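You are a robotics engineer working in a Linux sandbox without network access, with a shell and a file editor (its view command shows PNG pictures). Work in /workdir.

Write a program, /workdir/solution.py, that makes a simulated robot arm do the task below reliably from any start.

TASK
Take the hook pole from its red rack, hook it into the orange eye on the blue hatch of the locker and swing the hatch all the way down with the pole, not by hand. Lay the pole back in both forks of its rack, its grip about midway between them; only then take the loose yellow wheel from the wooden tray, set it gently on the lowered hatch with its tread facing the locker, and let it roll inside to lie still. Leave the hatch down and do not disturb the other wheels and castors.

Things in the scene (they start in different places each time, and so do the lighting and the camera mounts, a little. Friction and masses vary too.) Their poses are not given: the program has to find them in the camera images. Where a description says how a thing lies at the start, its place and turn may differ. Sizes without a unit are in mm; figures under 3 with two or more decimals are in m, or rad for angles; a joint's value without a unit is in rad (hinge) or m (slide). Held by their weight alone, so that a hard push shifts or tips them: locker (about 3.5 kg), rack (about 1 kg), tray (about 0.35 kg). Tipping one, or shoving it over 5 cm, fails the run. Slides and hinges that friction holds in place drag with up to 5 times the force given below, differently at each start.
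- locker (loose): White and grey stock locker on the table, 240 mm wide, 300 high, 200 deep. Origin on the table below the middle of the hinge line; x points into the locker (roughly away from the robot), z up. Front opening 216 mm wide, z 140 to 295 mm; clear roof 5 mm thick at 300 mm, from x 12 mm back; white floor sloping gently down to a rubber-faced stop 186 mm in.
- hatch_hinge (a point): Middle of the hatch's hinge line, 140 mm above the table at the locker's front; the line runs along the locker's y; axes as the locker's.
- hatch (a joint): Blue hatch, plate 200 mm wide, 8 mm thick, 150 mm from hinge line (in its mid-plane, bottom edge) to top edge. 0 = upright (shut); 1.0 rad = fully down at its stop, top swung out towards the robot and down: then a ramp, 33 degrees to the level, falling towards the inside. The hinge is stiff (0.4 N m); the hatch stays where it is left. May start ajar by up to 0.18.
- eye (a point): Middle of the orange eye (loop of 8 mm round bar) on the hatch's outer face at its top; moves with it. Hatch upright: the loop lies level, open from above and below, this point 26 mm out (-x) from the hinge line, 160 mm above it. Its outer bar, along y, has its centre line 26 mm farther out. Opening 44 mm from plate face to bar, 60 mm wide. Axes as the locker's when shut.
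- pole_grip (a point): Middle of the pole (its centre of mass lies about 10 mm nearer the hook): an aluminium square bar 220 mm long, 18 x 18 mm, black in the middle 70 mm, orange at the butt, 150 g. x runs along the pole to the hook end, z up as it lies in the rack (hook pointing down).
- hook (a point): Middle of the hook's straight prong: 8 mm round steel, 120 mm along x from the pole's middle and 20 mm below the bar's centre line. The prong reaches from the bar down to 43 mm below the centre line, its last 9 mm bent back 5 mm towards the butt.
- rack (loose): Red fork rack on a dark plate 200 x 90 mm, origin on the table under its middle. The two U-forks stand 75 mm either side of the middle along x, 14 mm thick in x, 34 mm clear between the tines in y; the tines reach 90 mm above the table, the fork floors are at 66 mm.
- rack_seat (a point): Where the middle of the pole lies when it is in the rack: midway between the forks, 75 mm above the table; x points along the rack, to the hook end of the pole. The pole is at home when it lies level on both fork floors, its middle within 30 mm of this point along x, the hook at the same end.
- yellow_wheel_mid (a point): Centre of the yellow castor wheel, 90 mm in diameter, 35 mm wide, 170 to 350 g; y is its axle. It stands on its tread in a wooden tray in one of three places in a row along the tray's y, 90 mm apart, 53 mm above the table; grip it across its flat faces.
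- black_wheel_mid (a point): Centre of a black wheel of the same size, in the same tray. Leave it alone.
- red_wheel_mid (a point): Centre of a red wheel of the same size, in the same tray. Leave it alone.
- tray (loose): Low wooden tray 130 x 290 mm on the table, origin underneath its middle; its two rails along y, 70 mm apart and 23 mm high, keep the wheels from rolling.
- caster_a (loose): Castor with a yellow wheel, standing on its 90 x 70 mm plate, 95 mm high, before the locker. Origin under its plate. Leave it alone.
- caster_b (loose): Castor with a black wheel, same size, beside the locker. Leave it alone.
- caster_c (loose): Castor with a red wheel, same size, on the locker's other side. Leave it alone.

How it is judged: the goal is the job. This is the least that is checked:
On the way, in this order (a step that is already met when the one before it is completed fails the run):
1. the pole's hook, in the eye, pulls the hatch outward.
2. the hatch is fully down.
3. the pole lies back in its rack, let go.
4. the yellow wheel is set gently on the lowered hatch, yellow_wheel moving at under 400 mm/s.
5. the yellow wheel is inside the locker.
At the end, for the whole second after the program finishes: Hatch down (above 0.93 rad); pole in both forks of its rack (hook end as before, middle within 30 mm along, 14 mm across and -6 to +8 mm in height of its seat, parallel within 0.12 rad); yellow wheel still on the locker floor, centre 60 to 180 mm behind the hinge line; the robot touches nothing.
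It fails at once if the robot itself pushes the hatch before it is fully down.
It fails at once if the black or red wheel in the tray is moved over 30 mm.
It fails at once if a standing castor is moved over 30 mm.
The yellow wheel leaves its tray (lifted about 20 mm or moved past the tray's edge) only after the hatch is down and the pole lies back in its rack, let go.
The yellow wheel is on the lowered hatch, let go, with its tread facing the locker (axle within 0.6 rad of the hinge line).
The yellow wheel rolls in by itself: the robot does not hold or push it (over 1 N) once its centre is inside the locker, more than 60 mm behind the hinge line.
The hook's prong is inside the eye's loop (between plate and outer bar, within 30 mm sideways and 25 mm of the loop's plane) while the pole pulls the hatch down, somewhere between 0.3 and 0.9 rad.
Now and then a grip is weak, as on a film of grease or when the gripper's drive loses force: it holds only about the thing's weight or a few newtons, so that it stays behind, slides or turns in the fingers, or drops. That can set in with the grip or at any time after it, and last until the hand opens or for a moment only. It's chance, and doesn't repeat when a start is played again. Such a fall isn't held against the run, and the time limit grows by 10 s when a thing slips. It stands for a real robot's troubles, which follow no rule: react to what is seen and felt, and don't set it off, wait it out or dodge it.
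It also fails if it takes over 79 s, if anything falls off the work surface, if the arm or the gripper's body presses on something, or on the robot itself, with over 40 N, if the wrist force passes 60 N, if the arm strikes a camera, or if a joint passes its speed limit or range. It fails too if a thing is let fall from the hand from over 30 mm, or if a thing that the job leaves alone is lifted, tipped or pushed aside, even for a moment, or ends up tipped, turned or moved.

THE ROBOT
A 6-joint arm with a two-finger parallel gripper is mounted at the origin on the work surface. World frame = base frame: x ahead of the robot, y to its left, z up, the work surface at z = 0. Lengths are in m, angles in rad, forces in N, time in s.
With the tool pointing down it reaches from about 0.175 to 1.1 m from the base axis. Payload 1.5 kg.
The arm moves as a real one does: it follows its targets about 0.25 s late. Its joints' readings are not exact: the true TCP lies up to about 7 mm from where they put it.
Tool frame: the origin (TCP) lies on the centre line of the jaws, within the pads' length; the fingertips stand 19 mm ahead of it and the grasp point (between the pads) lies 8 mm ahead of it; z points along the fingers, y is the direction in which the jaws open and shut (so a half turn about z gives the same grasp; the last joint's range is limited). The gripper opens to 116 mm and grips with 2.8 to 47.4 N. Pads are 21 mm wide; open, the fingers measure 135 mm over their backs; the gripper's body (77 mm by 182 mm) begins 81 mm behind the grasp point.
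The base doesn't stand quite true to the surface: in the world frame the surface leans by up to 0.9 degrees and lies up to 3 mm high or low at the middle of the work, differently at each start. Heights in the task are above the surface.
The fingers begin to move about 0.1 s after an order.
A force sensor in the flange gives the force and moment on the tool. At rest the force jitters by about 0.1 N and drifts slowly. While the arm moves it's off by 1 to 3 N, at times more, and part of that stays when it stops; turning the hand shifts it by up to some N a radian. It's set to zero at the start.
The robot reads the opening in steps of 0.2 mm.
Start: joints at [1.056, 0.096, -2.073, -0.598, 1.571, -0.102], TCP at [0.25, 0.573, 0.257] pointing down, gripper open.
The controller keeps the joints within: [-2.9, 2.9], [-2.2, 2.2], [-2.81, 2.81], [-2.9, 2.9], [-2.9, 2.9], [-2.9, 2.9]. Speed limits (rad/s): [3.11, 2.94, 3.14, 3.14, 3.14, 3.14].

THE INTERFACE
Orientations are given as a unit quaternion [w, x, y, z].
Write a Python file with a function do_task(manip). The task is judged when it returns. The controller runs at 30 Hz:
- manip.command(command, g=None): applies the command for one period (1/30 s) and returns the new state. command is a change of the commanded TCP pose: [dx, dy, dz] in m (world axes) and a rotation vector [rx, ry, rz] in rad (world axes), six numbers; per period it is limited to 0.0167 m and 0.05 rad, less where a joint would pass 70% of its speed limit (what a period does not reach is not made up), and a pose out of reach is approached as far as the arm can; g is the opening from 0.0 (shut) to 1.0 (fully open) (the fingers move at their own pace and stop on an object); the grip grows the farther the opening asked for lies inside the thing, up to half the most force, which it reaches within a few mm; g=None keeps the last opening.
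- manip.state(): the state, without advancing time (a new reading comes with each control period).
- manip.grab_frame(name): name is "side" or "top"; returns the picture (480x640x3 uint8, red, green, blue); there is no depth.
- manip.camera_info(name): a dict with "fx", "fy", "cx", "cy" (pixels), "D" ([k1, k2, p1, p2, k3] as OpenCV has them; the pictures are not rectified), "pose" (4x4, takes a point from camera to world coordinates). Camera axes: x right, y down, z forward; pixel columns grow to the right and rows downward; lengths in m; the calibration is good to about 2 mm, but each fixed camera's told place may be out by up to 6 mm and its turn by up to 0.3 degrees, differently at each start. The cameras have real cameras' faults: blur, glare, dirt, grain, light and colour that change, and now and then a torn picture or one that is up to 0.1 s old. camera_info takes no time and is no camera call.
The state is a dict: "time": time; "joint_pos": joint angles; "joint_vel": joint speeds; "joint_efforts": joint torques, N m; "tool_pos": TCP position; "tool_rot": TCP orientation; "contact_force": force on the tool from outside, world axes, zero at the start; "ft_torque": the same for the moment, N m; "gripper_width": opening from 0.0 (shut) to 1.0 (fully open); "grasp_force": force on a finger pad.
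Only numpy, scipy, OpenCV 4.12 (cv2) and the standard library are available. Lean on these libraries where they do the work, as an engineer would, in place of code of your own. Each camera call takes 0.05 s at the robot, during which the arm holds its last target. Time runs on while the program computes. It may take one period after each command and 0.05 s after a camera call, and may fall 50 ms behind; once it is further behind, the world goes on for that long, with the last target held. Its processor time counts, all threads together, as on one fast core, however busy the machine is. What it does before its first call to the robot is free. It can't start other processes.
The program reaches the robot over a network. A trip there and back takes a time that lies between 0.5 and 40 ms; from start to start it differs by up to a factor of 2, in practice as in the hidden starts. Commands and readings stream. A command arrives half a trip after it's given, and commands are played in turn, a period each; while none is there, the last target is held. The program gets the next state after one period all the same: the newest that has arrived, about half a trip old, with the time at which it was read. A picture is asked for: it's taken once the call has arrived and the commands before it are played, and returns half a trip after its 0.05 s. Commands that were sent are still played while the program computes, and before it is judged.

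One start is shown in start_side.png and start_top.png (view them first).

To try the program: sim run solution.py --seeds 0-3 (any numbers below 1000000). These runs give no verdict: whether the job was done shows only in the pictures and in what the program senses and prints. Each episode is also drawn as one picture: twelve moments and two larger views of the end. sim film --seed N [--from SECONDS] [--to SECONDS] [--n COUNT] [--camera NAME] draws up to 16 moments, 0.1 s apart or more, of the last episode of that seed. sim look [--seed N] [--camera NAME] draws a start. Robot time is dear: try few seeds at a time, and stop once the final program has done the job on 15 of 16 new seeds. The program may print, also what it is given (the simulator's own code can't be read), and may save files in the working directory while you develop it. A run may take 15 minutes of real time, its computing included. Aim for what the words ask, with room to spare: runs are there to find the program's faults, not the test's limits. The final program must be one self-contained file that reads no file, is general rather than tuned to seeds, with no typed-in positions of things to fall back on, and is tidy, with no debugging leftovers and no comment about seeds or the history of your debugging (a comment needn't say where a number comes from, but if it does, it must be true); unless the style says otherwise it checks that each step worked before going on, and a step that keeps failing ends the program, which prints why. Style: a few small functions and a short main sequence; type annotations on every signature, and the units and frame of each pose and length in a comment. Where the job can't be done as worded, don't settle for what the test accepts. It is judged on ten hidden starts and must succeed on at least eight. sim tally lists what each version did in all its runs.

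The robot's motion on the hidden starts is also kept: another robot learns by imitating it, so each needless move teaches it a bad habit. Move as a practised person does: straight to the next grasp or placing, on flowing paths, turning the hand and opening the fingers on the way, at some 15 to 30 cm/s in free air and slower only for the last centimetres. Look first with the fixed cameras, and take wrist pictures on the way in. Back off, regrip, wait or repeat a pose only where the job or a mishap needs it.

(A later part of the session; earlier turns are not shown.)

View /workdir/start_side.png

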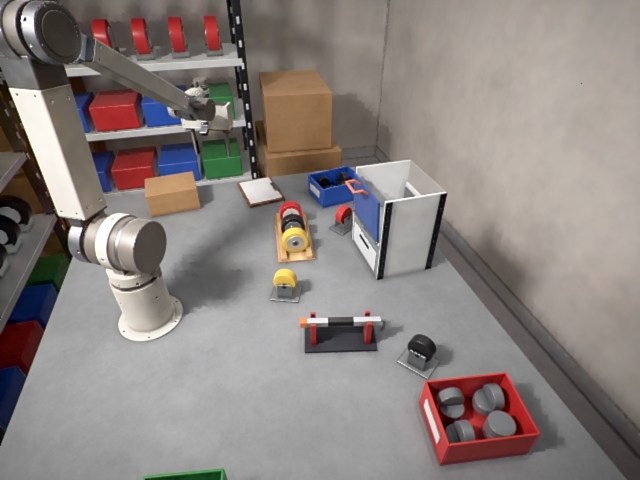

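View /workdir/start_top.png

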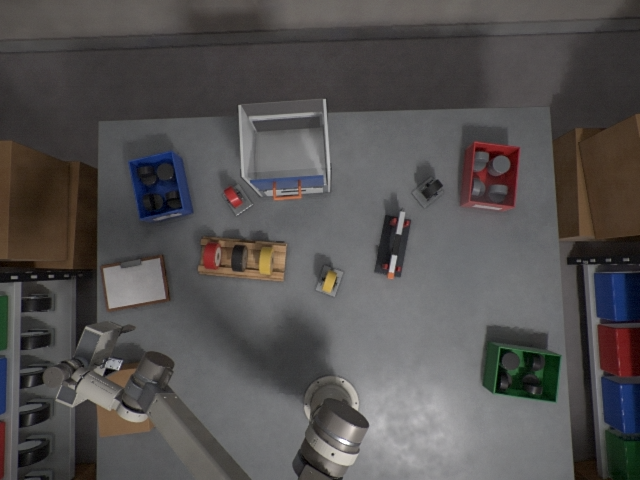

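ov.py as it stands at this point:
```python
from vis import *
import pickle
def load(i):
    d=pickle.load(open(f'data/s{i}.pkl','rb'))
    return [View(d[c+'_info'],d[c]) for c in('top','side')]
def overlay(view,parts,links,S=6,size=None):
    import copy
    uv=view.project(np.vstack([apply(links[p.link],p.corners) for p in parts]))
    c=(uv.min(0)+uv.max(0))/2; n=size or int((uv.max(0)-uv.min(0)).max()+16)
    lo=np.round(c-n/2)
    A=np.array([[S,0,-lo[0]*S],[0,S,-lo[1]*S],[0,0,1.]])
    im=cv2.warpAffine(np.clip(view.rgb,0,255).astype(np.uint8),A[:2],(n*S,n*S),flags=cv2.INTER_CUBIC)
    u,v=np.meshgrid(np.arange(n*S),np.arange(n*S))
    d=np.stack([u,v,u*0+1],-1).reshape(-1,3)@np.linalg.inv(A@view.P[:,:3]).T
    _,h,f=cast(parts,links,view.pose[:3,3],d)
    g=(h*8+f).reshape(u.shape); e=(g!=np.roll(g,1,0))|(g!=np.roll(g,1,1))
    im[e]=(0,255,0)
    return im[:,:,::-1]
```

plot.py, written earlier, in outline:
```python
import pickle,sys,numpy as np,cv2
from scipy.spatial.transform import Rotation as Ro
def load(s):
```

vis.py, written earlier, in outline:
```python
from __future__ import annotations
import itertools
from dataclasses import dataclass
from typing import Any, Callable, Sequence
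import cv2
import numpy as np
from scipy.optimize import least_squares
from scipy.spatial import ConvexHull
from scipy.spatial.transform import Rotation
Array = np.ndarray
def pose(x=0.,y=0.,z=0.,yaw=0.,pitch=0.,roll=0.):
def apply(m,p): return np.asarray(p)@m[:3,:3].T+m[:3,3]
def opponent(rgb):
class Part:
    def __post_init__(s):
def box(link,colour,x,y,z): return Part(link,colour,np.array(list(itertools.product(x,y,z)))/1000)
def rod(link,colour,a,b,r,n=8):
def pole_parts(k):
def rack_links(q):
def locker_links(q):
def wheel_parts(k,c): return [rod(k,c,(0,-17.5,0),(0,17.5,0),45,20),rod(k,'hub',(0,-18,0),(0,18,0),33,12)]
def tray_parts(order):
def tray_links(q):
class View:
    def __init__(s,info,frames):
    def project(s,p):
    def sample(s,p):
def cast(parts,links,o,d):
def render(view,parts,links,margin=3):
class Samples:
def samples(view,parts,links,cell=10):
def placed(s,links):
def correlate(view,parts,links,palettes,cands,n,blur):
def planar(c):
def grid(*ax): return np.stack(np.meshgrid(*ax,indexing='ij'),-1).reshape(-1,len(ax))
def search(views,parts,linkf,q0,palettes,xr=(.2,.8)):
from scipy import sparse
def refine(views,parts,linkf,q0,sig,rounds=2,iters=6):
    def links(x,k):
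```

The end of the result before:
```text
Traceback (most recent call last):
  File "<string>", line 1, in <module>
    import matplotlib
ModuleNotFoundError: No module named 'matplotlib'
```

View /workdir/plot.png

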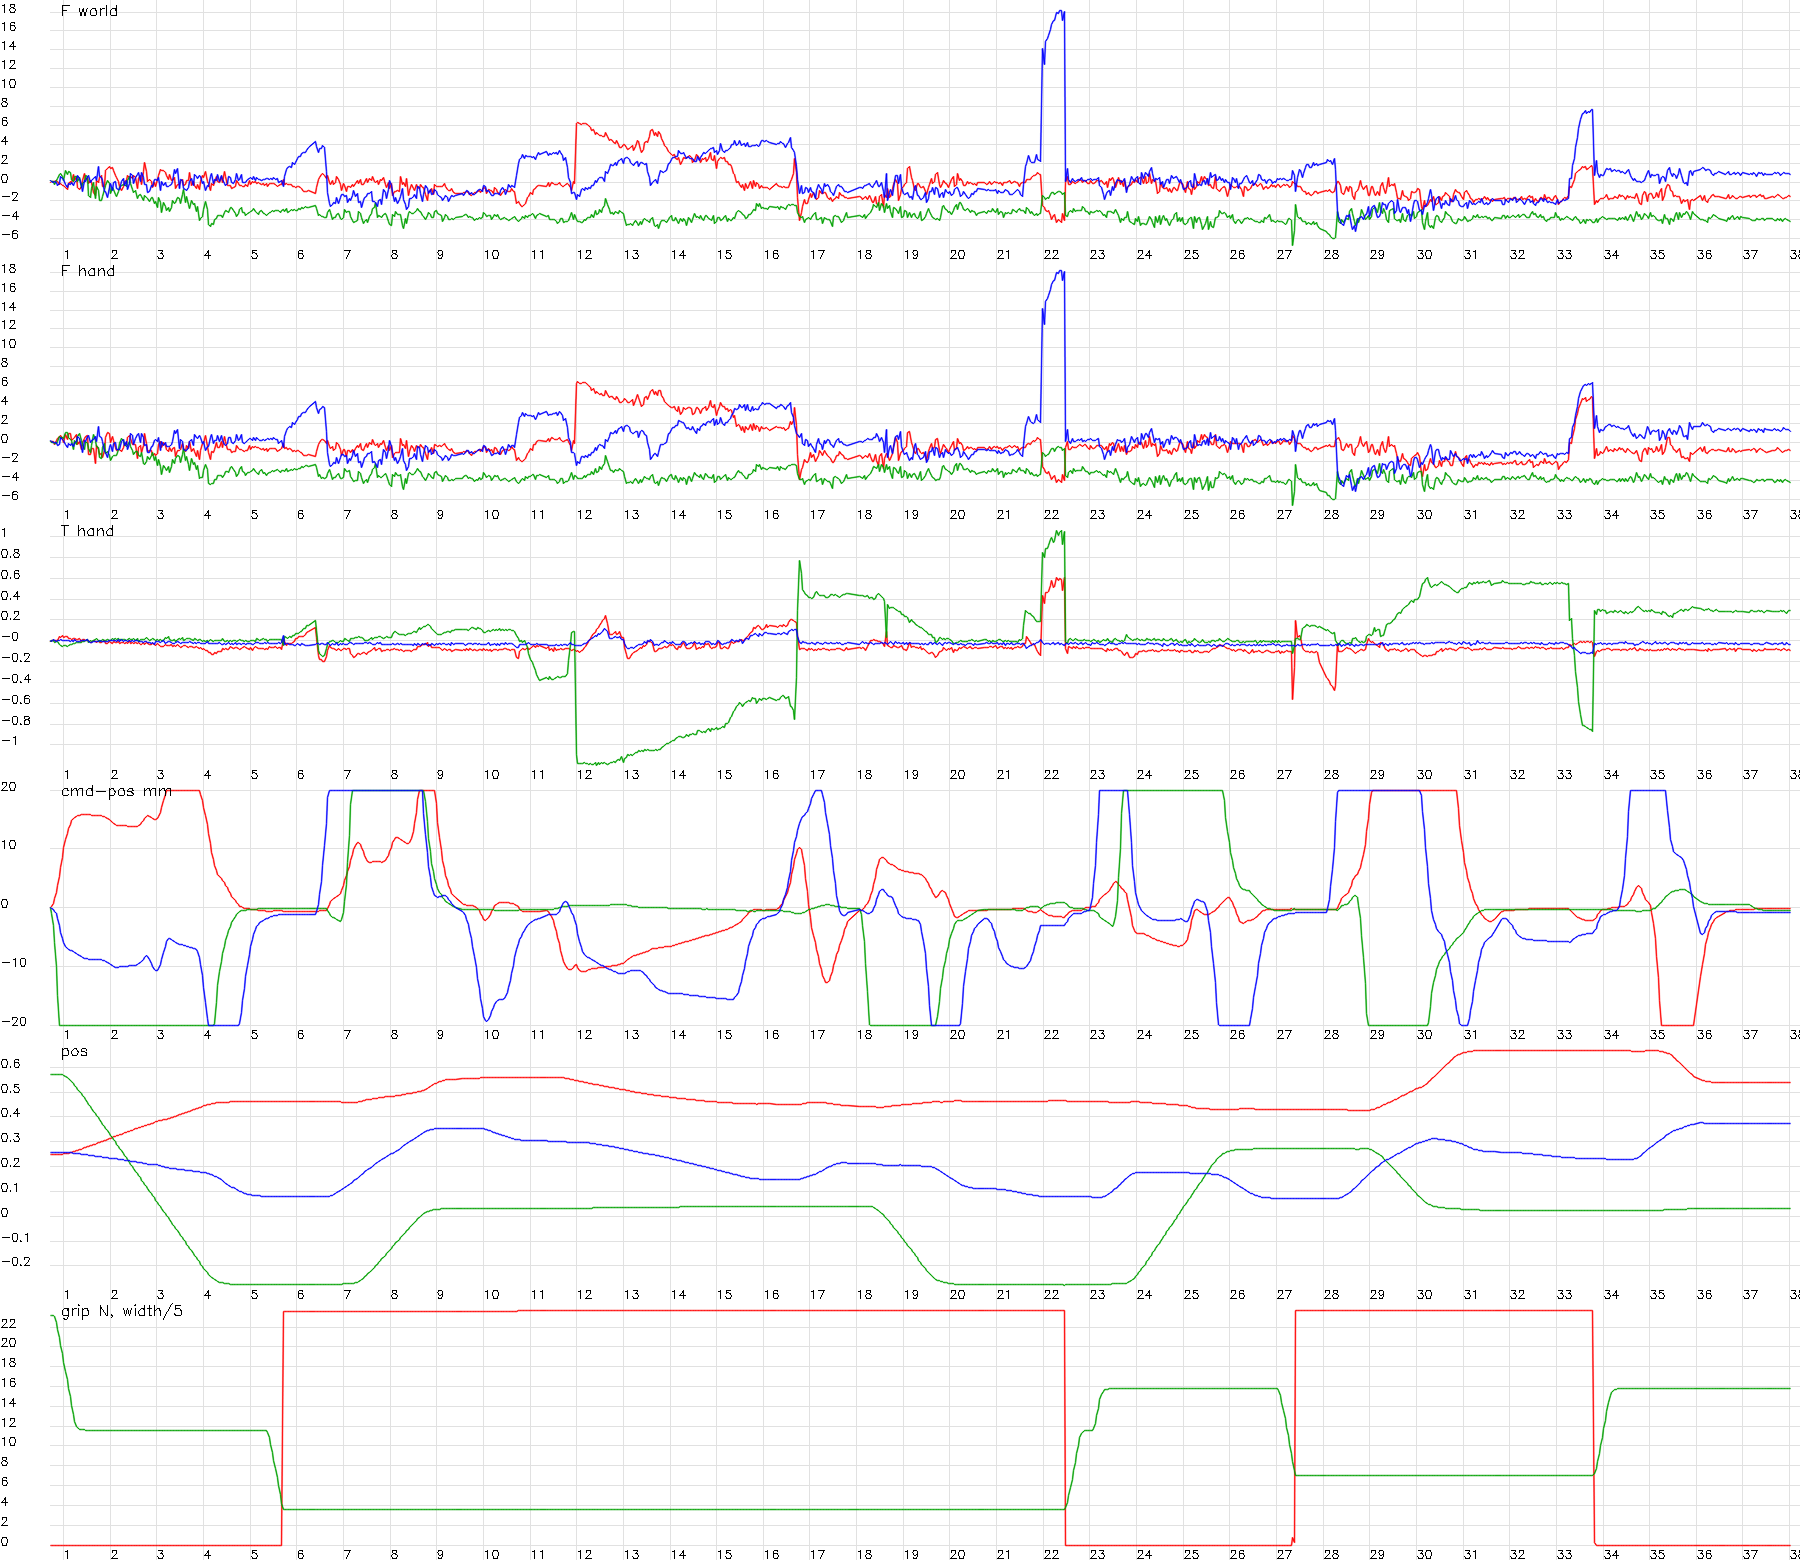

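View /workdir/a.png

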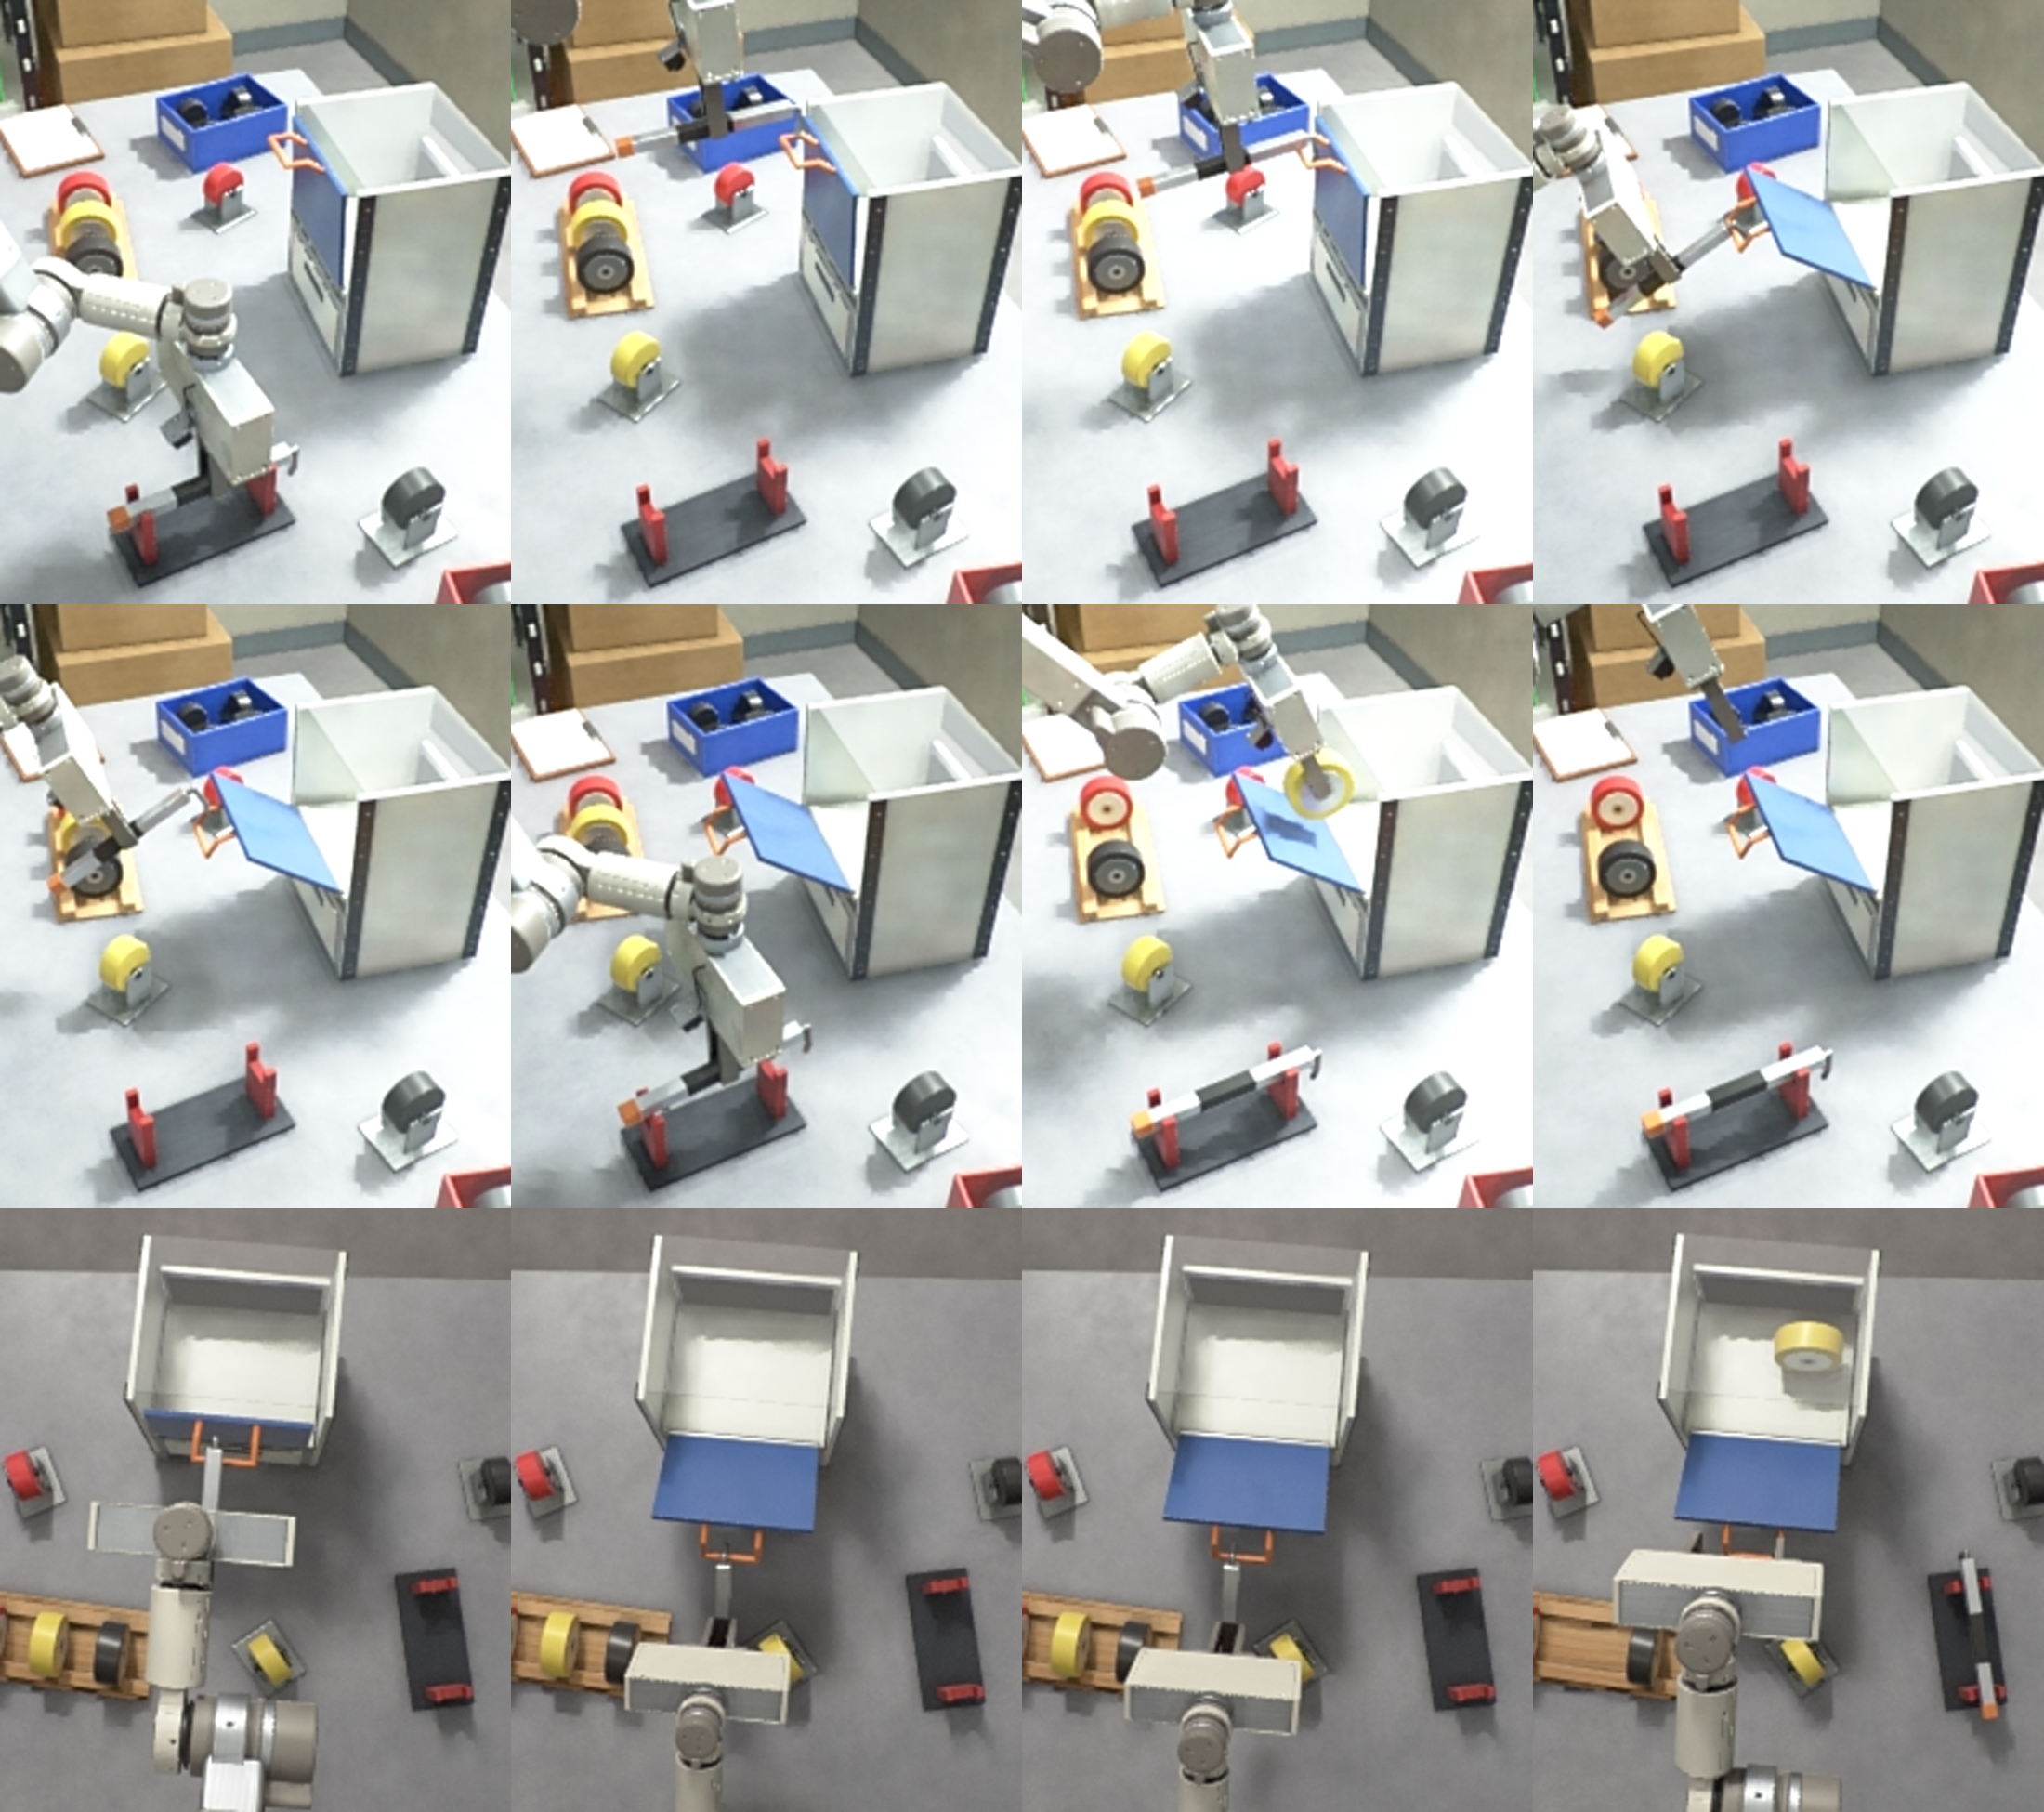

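```bash
cd /workdir; cat > t4.py <<'E'
from ov import *
from plot import load as ld
np.set_printoptions(precision=4,suppress=True,linewidth=200)
D,fr,info=ld(7)
S=[f for f in fr if f[0]=='side'][3:]; T=[f for f in fr if f[0]=='top'][3:]
def hand(st):
    M=np.eye(4); M[:3,:3]=Rotation.from_quat(st['tool_rot'],scalar_first=True).as_matrix()@np.diag([1,-1,-1]); M[:3,3]=st['tool_pos']; return M
HAND=[box(0,'white',(-38.5,38.5),(-91,91),(73,140)),box(0,'rubber',(-10.5,10.5),(9,19),(-19,73)),box(0,'rubber',(-10.5,10.5),(-19,-9),(-19,73))]
ims=[]
for i in (1,2,3,4,6):
    V=[View(info['top'],[T[i][2]]),View(info['side'],[S[i][2]])]
    if i<5: print(refine(V,LOCKER,locker_links,[.7148,.0213,-.0636,.11 if i<3 else .97],np.array([.02,.02,.1,.1]),3)[::2])
    H=hand(S[i][1])
    ims.append(np.vstack([overlay(v,HAND+pole_parts(1),[H,H@pose(-.01,0,-.004)],4,120) for v in V]))
cv2.imwrite('a.png',np.hstack(ims))
t=D['time']
for k in np.flatnonzero(((t>10.4)&(t<11))|((t>21.4)&(t<22)))[::2]: print('%.2f'%t[k],D['tool_pos'][k],D['contact_force'][k],D['ft_torque'][k])
E
python3 t4.py; sim film --seed 7 --from 33.7 --to 37 --n 12 --camera top
```

View /workdir/a.png

```text
(array([ 0.7148,  0.0219, -0.0627,  0.112 ]), array([-0.0011, -0.0051,  0.0005,  0.0024,  0.0116, -0.0018]))
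(array([ 0.7148,  0.0219, -0.0642,  0.1096]), array([-0.0012, -0.0051,  0.0006,  0.0027,  0.0115, -0.0057]))
(array([ 0.7139,  0.0217, -0.0623,  1.0102]), array([-0.0012, -0.0046,  0.001 ,  0.0025,  0.0104, -0.0081]))
(array([ 0.7139,  0.0194, -0.0504,  0.7987]), array([ 0.0005, -0.0035, -0.0002, -0.0013,  0.0076, -0.0092]))
10.41 [0.5576 0.0318 0.3253] [-1.0794 -3.9128 -0.5681] [-0.076   0.113  -0.0361]
10.47 [0.558  0.0318 0.3214] [-0.8132 -3.819  -1.3514] [-0.0626  0.1097 -0.0284]
10.54 [0.5583 0.0317 0.3174] [-1.0419 -4.0564 -0.3003] [-0.0698  0.1151 -0.0324]
10.61 [0.5586 0.0317 0.3136] [-0.6859 -3.903  -0.4028] [-0.0716  0.1013 -0.0384]
10.68 [0.5588 0.0317 0.3102] [-0.9677 -3.6133 -0.617 ] [-0.071   0.0979 -0.0574]
10.74 [0.5592 0.0317 0.3078] [-2.0879 -4.1854  1.922 ] [-0.1647  0.0292 -0.078 ]
10.81 [0.5598 0.0316 0.3065] [-2.5993 -3.817   2.6006] [-0.0781  0.0062 -0.0478]
10.88 [0.5601 0.0316 0.3056] [-2.3837 -3.8657  2.5169] [-0.0814  0.0088 -0.0435]
10.94 [0.5601 0.0316 0.3048] [-1.6843 -3.718   2.7216] [-0.0682 -0.0616 -0.0362]
21.42 [ 0.463  -0.2756  0.0979] [-0.0216 -3.2091 -0.9313] [-0.0664 -0.0183 -0.023 ]
21.48 [ 0.463  -0.2756  0.0953] [-0.4277 -2.7693 -1.0245] [-0.0698  0.0036 -0.0225]
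21.55 [ 0.463  -0.2756  0.0927] [-0.0628 -3.0399 -1.4805] [-0.0534  0.0117 -0.0221]
21.62 [ 0.4631 -0.2758  0.0904] [-0.0833 -3.3549  1.6364] [-0.0666  0.2795 -0.0543]
21.68 [ 0.4634 -0.2761  0.0881] [ 0.3193 -2.9388  2.7779] [-0.0277  0.2625 -0.0538]
21.75 [ 0.4635 -0.2762  0.0858] [ 0.4433 -3.1284  2.099 ] [-0.0685  0.2347 -0.0496]
21.82 [ 0.4636 -0.2762  0.0836] [ 0.6389 -3.4944  2.0616] [-0.0661  0.2098 -0.0356]
21.88 [ 0.4635 -0.2761  0.0817] [ 1.0554 -3.4927  2.3763] [-0.1331  0.1649 -0.0152]
21.95 [ 0.4631 -0.2759  0.0801] [ 0.7492 -3.3267  2.1254] [-0.1641  0.1656  0.0108]
picture: /workdir/pics/part_0_7.png
```

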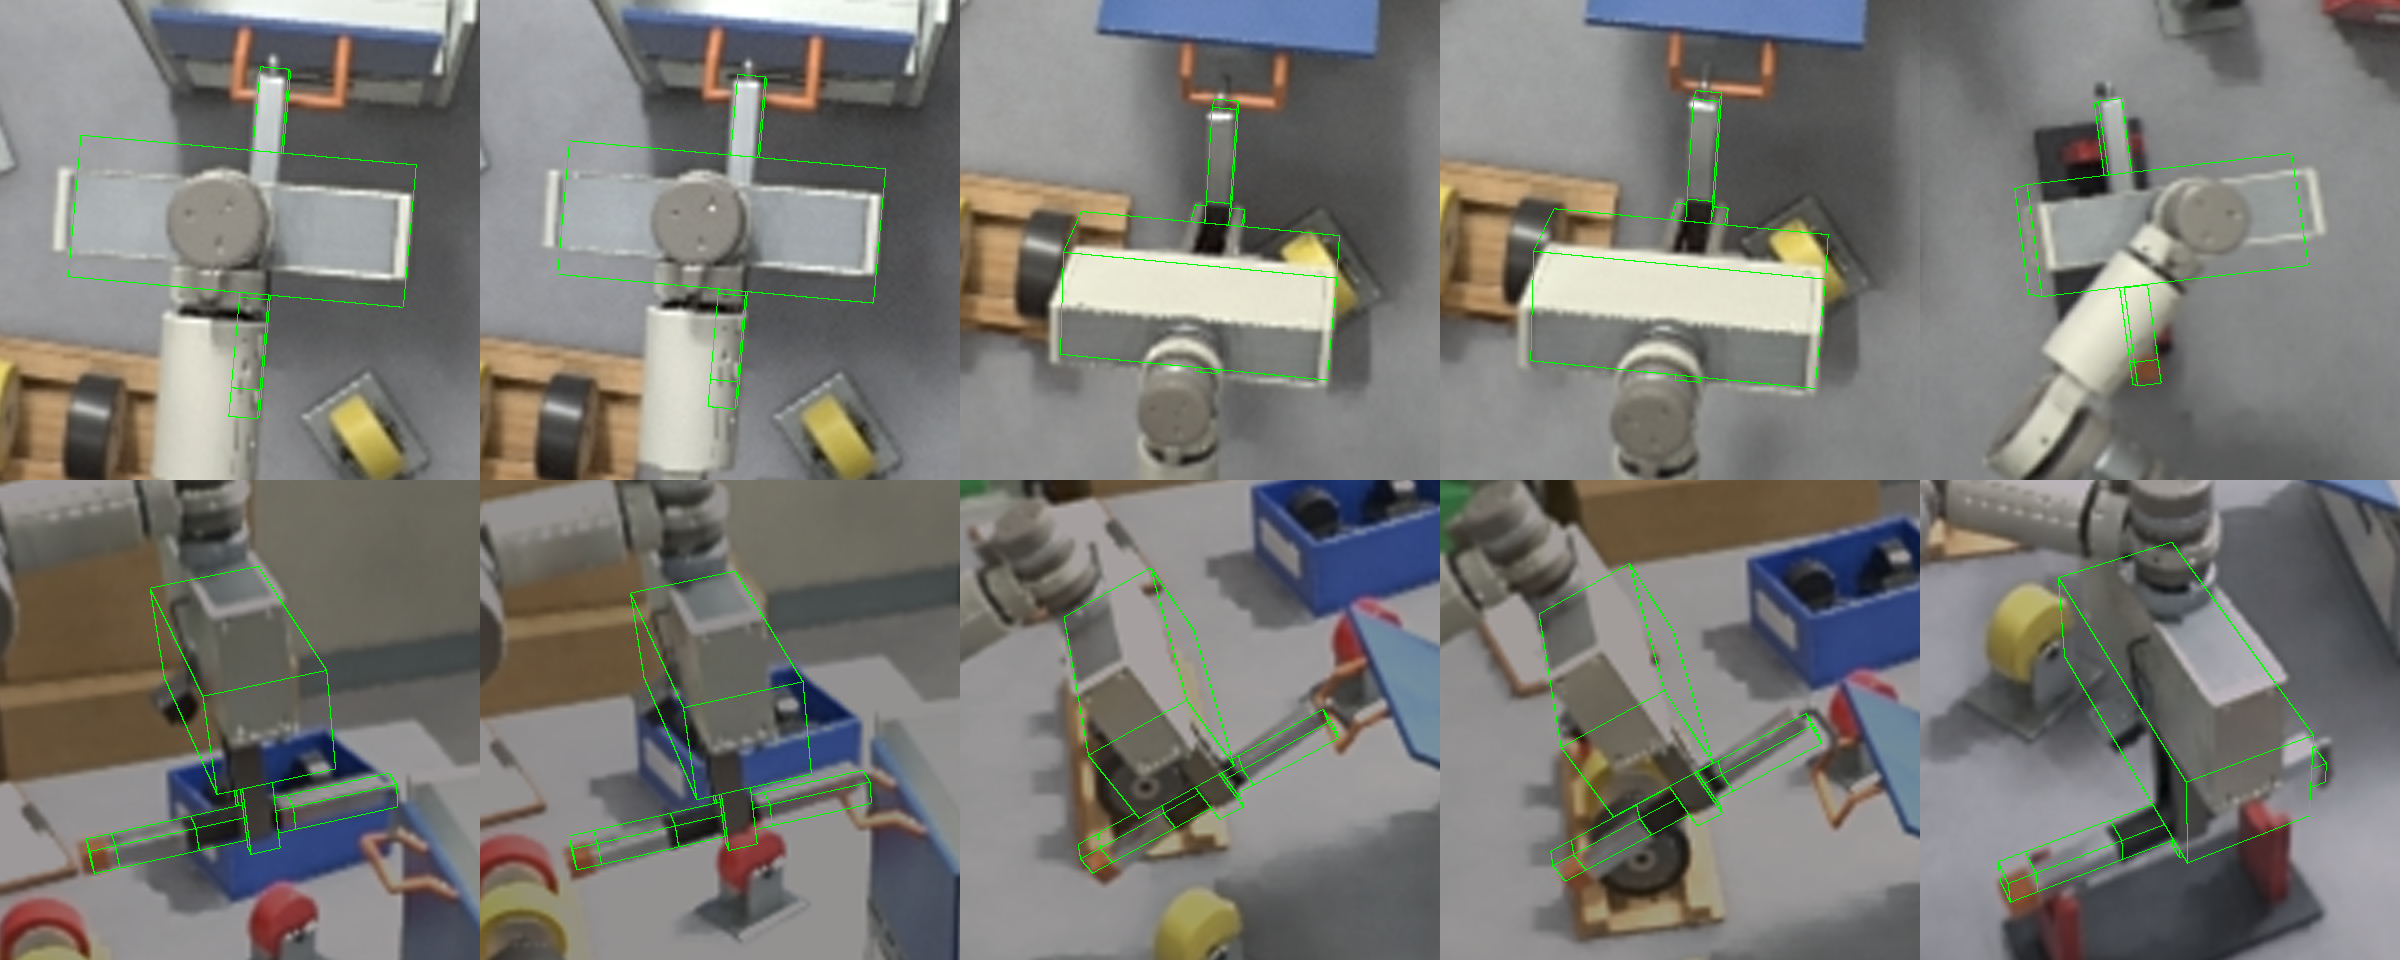

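View /workdir/pics/part_0_7.png

```bash
cd /workdir; cat > t5.py <<'E'
from ov import *
from plot import load as ld
D,fr,info=ld(7)
S=[f for f in fr if f[0]=='side'][3:]; T=[f for f in fr if f[0]=='top'][3:]
ims=[]
for i in (3,4,5):
    V=[View(info['top'],[T[i][2]]),View(info['side'],[S[i][2]])]
    L=[np.array(locker_links([.7148,.0213,-.0636,1.])) for _ in 'ab']; L[0][:,:3,3]+=[-.001,-.005,0]; L[1][:,:3,3]+=[.0025,.011,-.003]
    ims.append(np.vstack([overlay(v,HATCH,l,6,100) for v,l in zip(V,L)]))
cv2.imwrite('a.png',np.hstack(ims))
E
python3 t5.py
```

View /workdir/a.png

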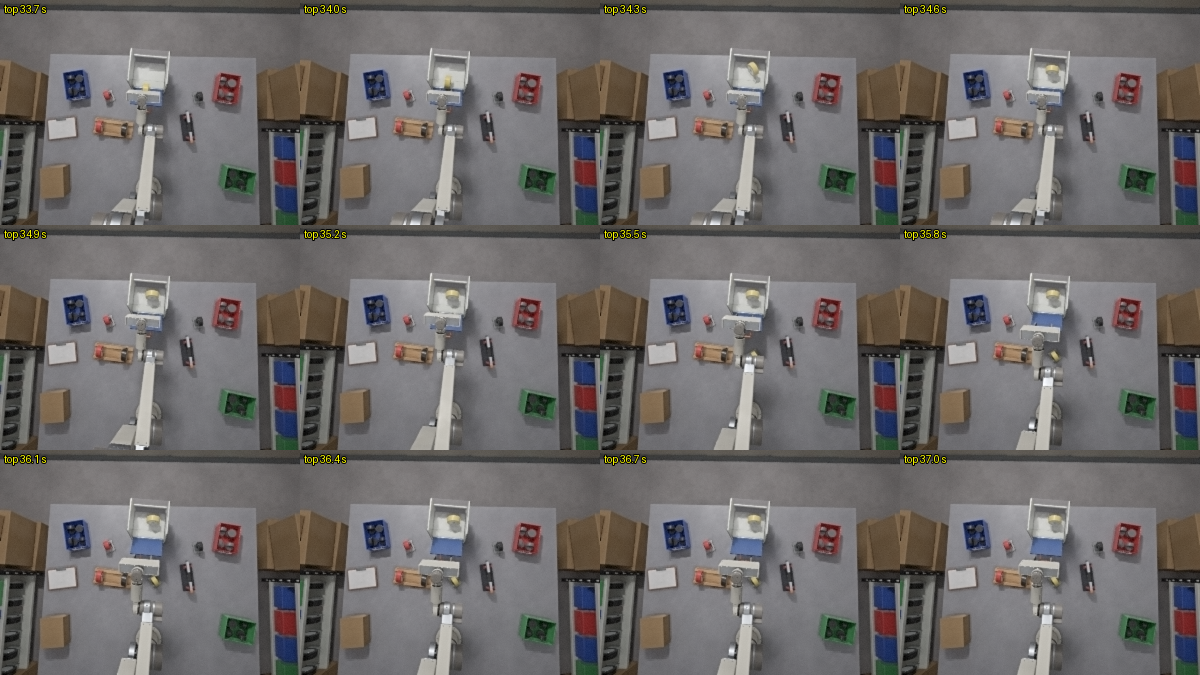

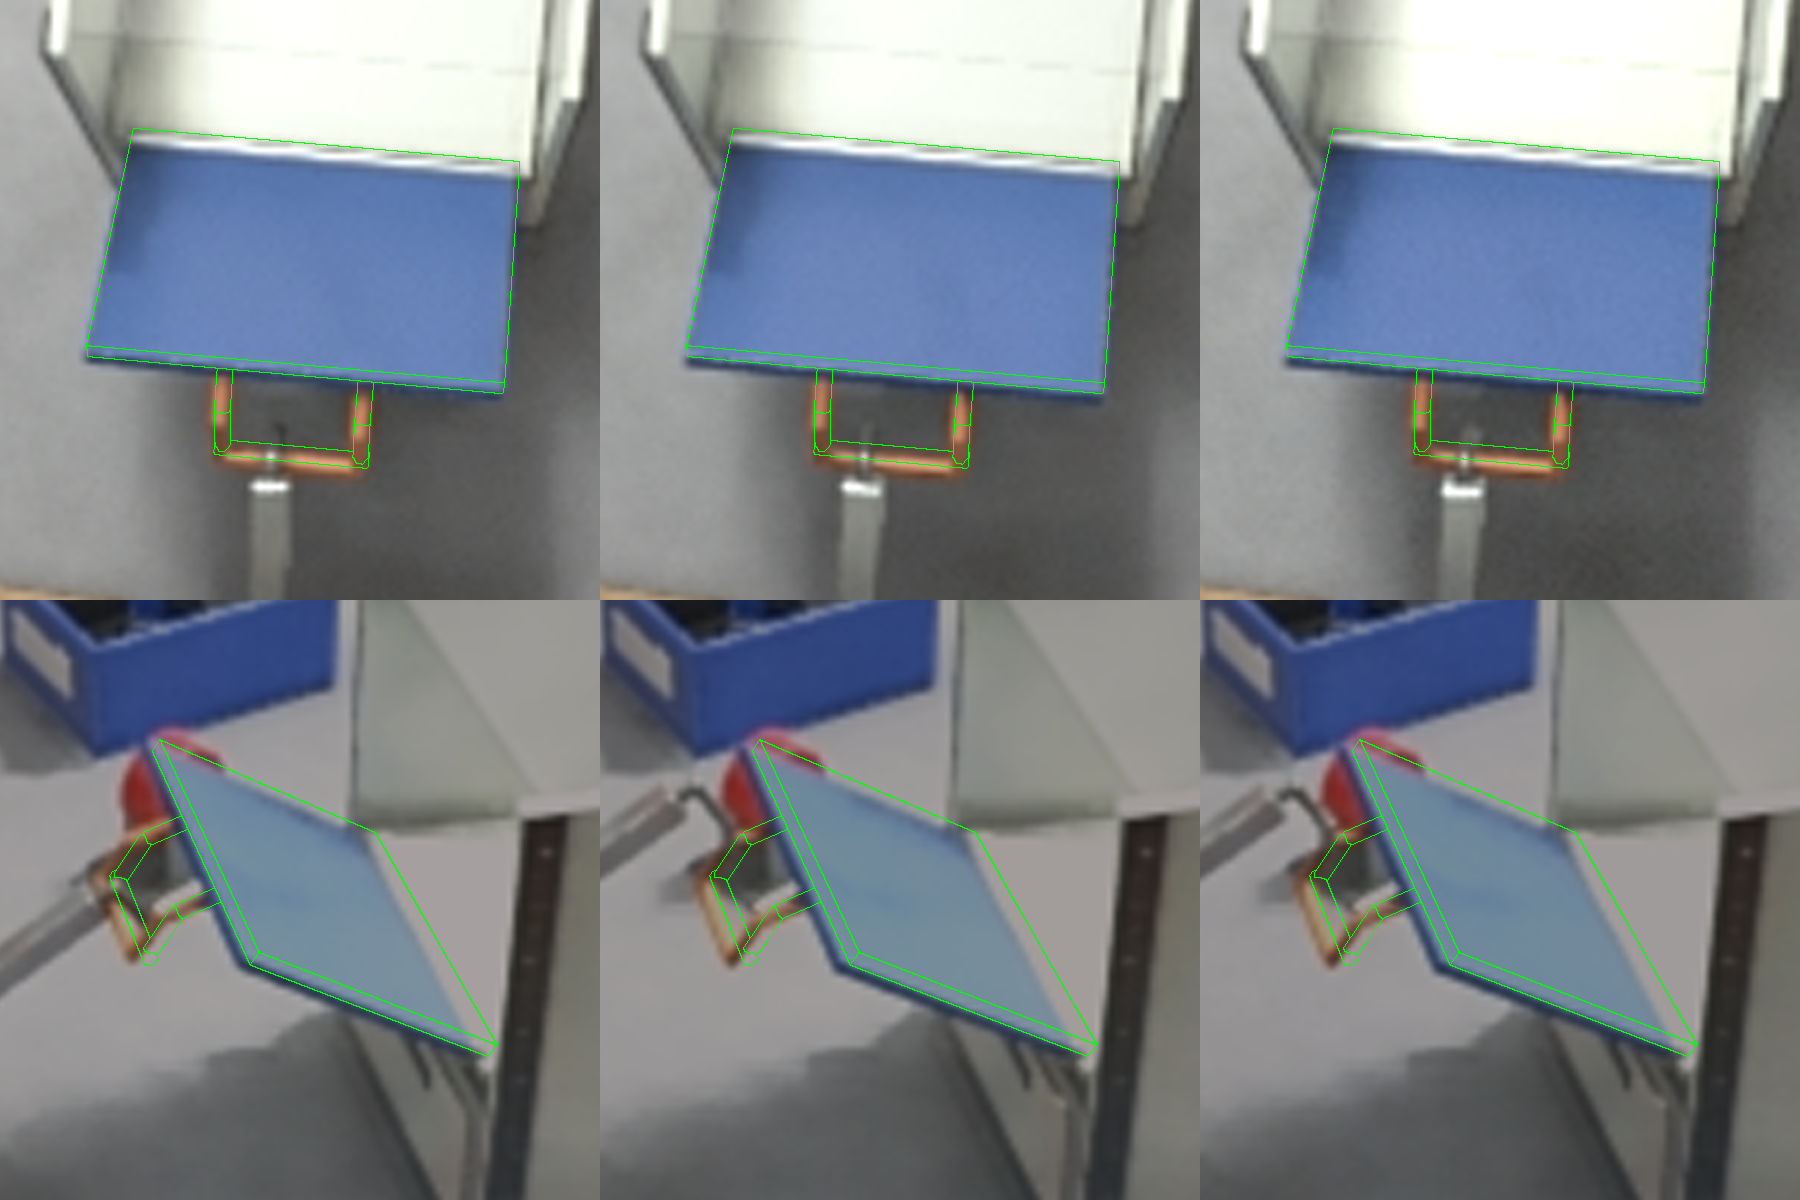

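```bash
cd /workdir; cat > t6.py <<'E'
from ov import *
from plot import load as ld
import vis
np.set_printoptions(precision=4,suppress=True,linewidth=200)
D,fr,info=ld(7)
q=D['joint_pos']; p=D['tool_pos']; R=D['R']
def dirs(a,q1): return np.c_[np.sin(a)*np.cos(q1),np.sin(a)*np.sin(q1),np.cos(a)]
a2=q[:,1]; a3=a2-q[:,2]; a4=a3+q[:,3]; q1=q[:,0]
cols=[dirs(0*a2,q1),dirs(0*a2+np.pi/2,q1),np.c_[-np.sin(q1),np.cos(q1),0*q1]]+[dirs(a+o,q1) for a in(a2,a3,a4) for o in(0,np.pi/2)]+[-R[:,:,2]]
A=np.stack([c.ravel() for c in cols],1); x=np.linalg.lstsq(A,p.ravel(),rcond=None)[0]; print(x,np.abs(A@x-p.ravel()).max(), q.min(0),q.max(0))
S=[f for f in fr if f[0]=='side'][3:]; T=[f for f in fr if f[0]=='top'][3:]
V=[View(info['top'],[t[2] for t in T[7:10]]),View(info['side'],[s[2] for s in S[7:10]])]
V[0]=View(info['top'],[T[7][2]])
H=[box(1,'blue',(-4,4),(-100,100),(4,150))]+HATCH[1:]
LK=H+[box(0,'white',(-1,204),y,(0,300)) for y in((-120,-108),(108,120))]+[box(0,'dark',x,y,(0,299)) for x in((-1,22),(182,205)) for y in((-123,-120),(120,123))]+[box(0,'white',(2,194),(-108,108),(0,130)),box(0,'white',(194,204),(-108,108),(0,215)),box(0,'rubber',(190,194),(-104,104),(130,210))]
ims=[]
for V,th in((load(7),.08),(V,1.)):
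    qq,L,off=refine(V,LK,locker_links,[.709,.0213,-.0636,th],np.array([.02,.02,.1,.1]),3); print(qq,off)
    ims.append(np.vstack([overlay(v,LK,l,5,170) for v,l in zip(V,L)]))
cv2.imwrite('a.png',np.hstack(ims))
E
python3 t6.py
```

View /workdir/a.png

```text
[ 0.287  -0.      0.0639  0.4728  0.      0.4937 -0.      0.1685  0.      0.2223] 6.106226635438361e-16 [-0.6563 -0.4192 -2.724  -1.7602  1.5206 -0.8033] [ 1.0565  0.3007 -2.0738 -0.4942  1.6641  0.5444]
[ 0.7112  0.0224 -0.0629  0.0913] [-0.0007 -0.0056  0.0002  0.0019  0.0127 -0.0022]
[ 0.7093  0.0214 -0.0629  1.0001] [-0.0007 -0.0041  0.0008  0.0015  0.0093 -0.0059]
```

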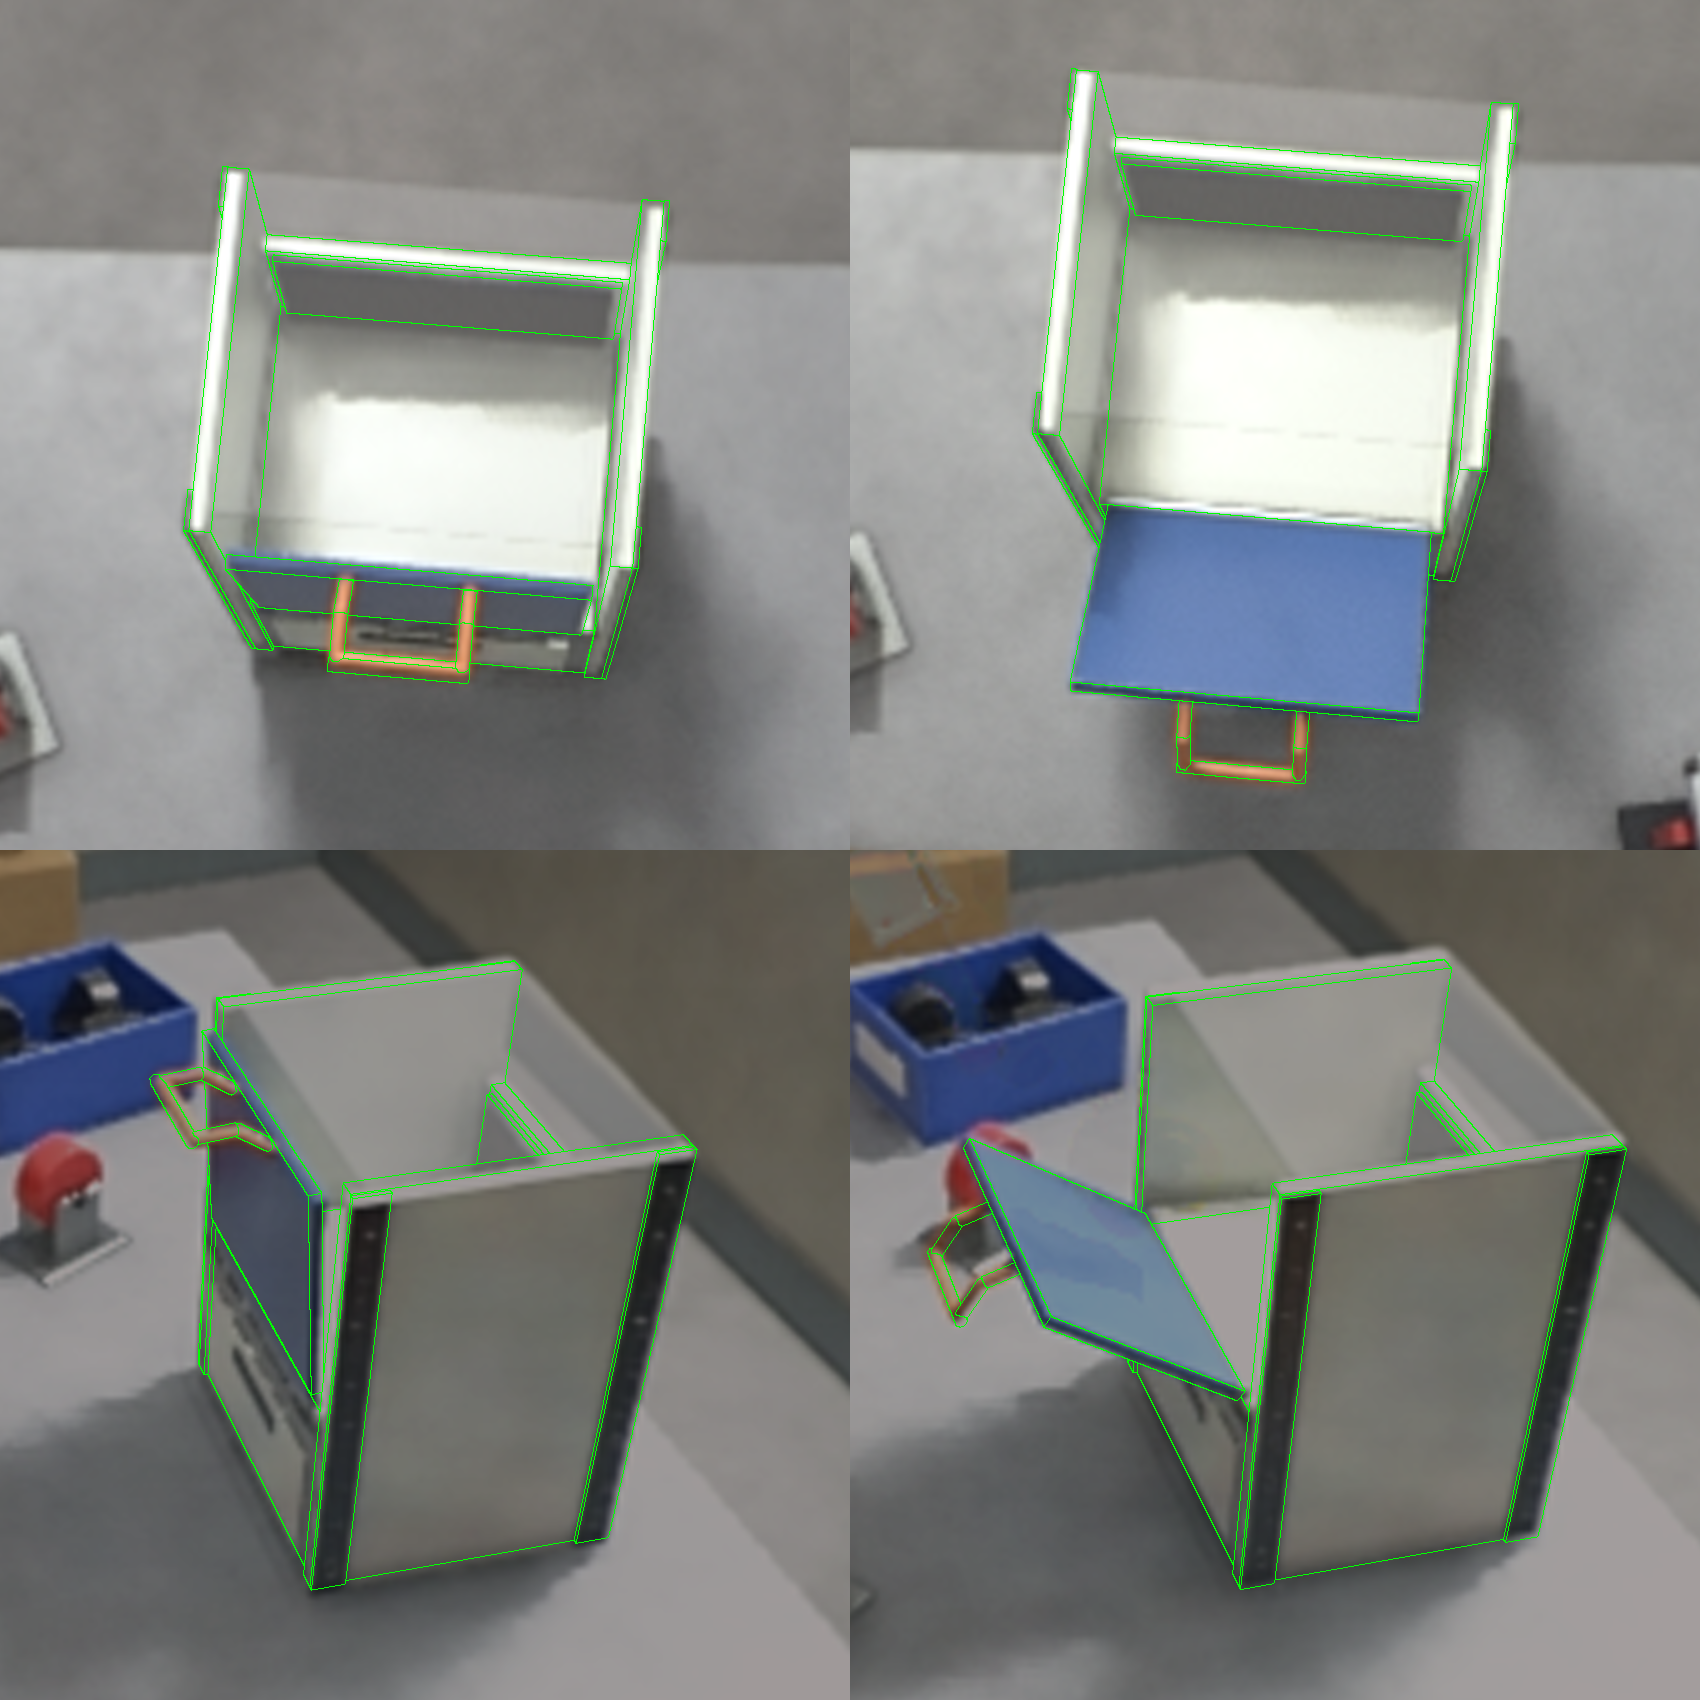

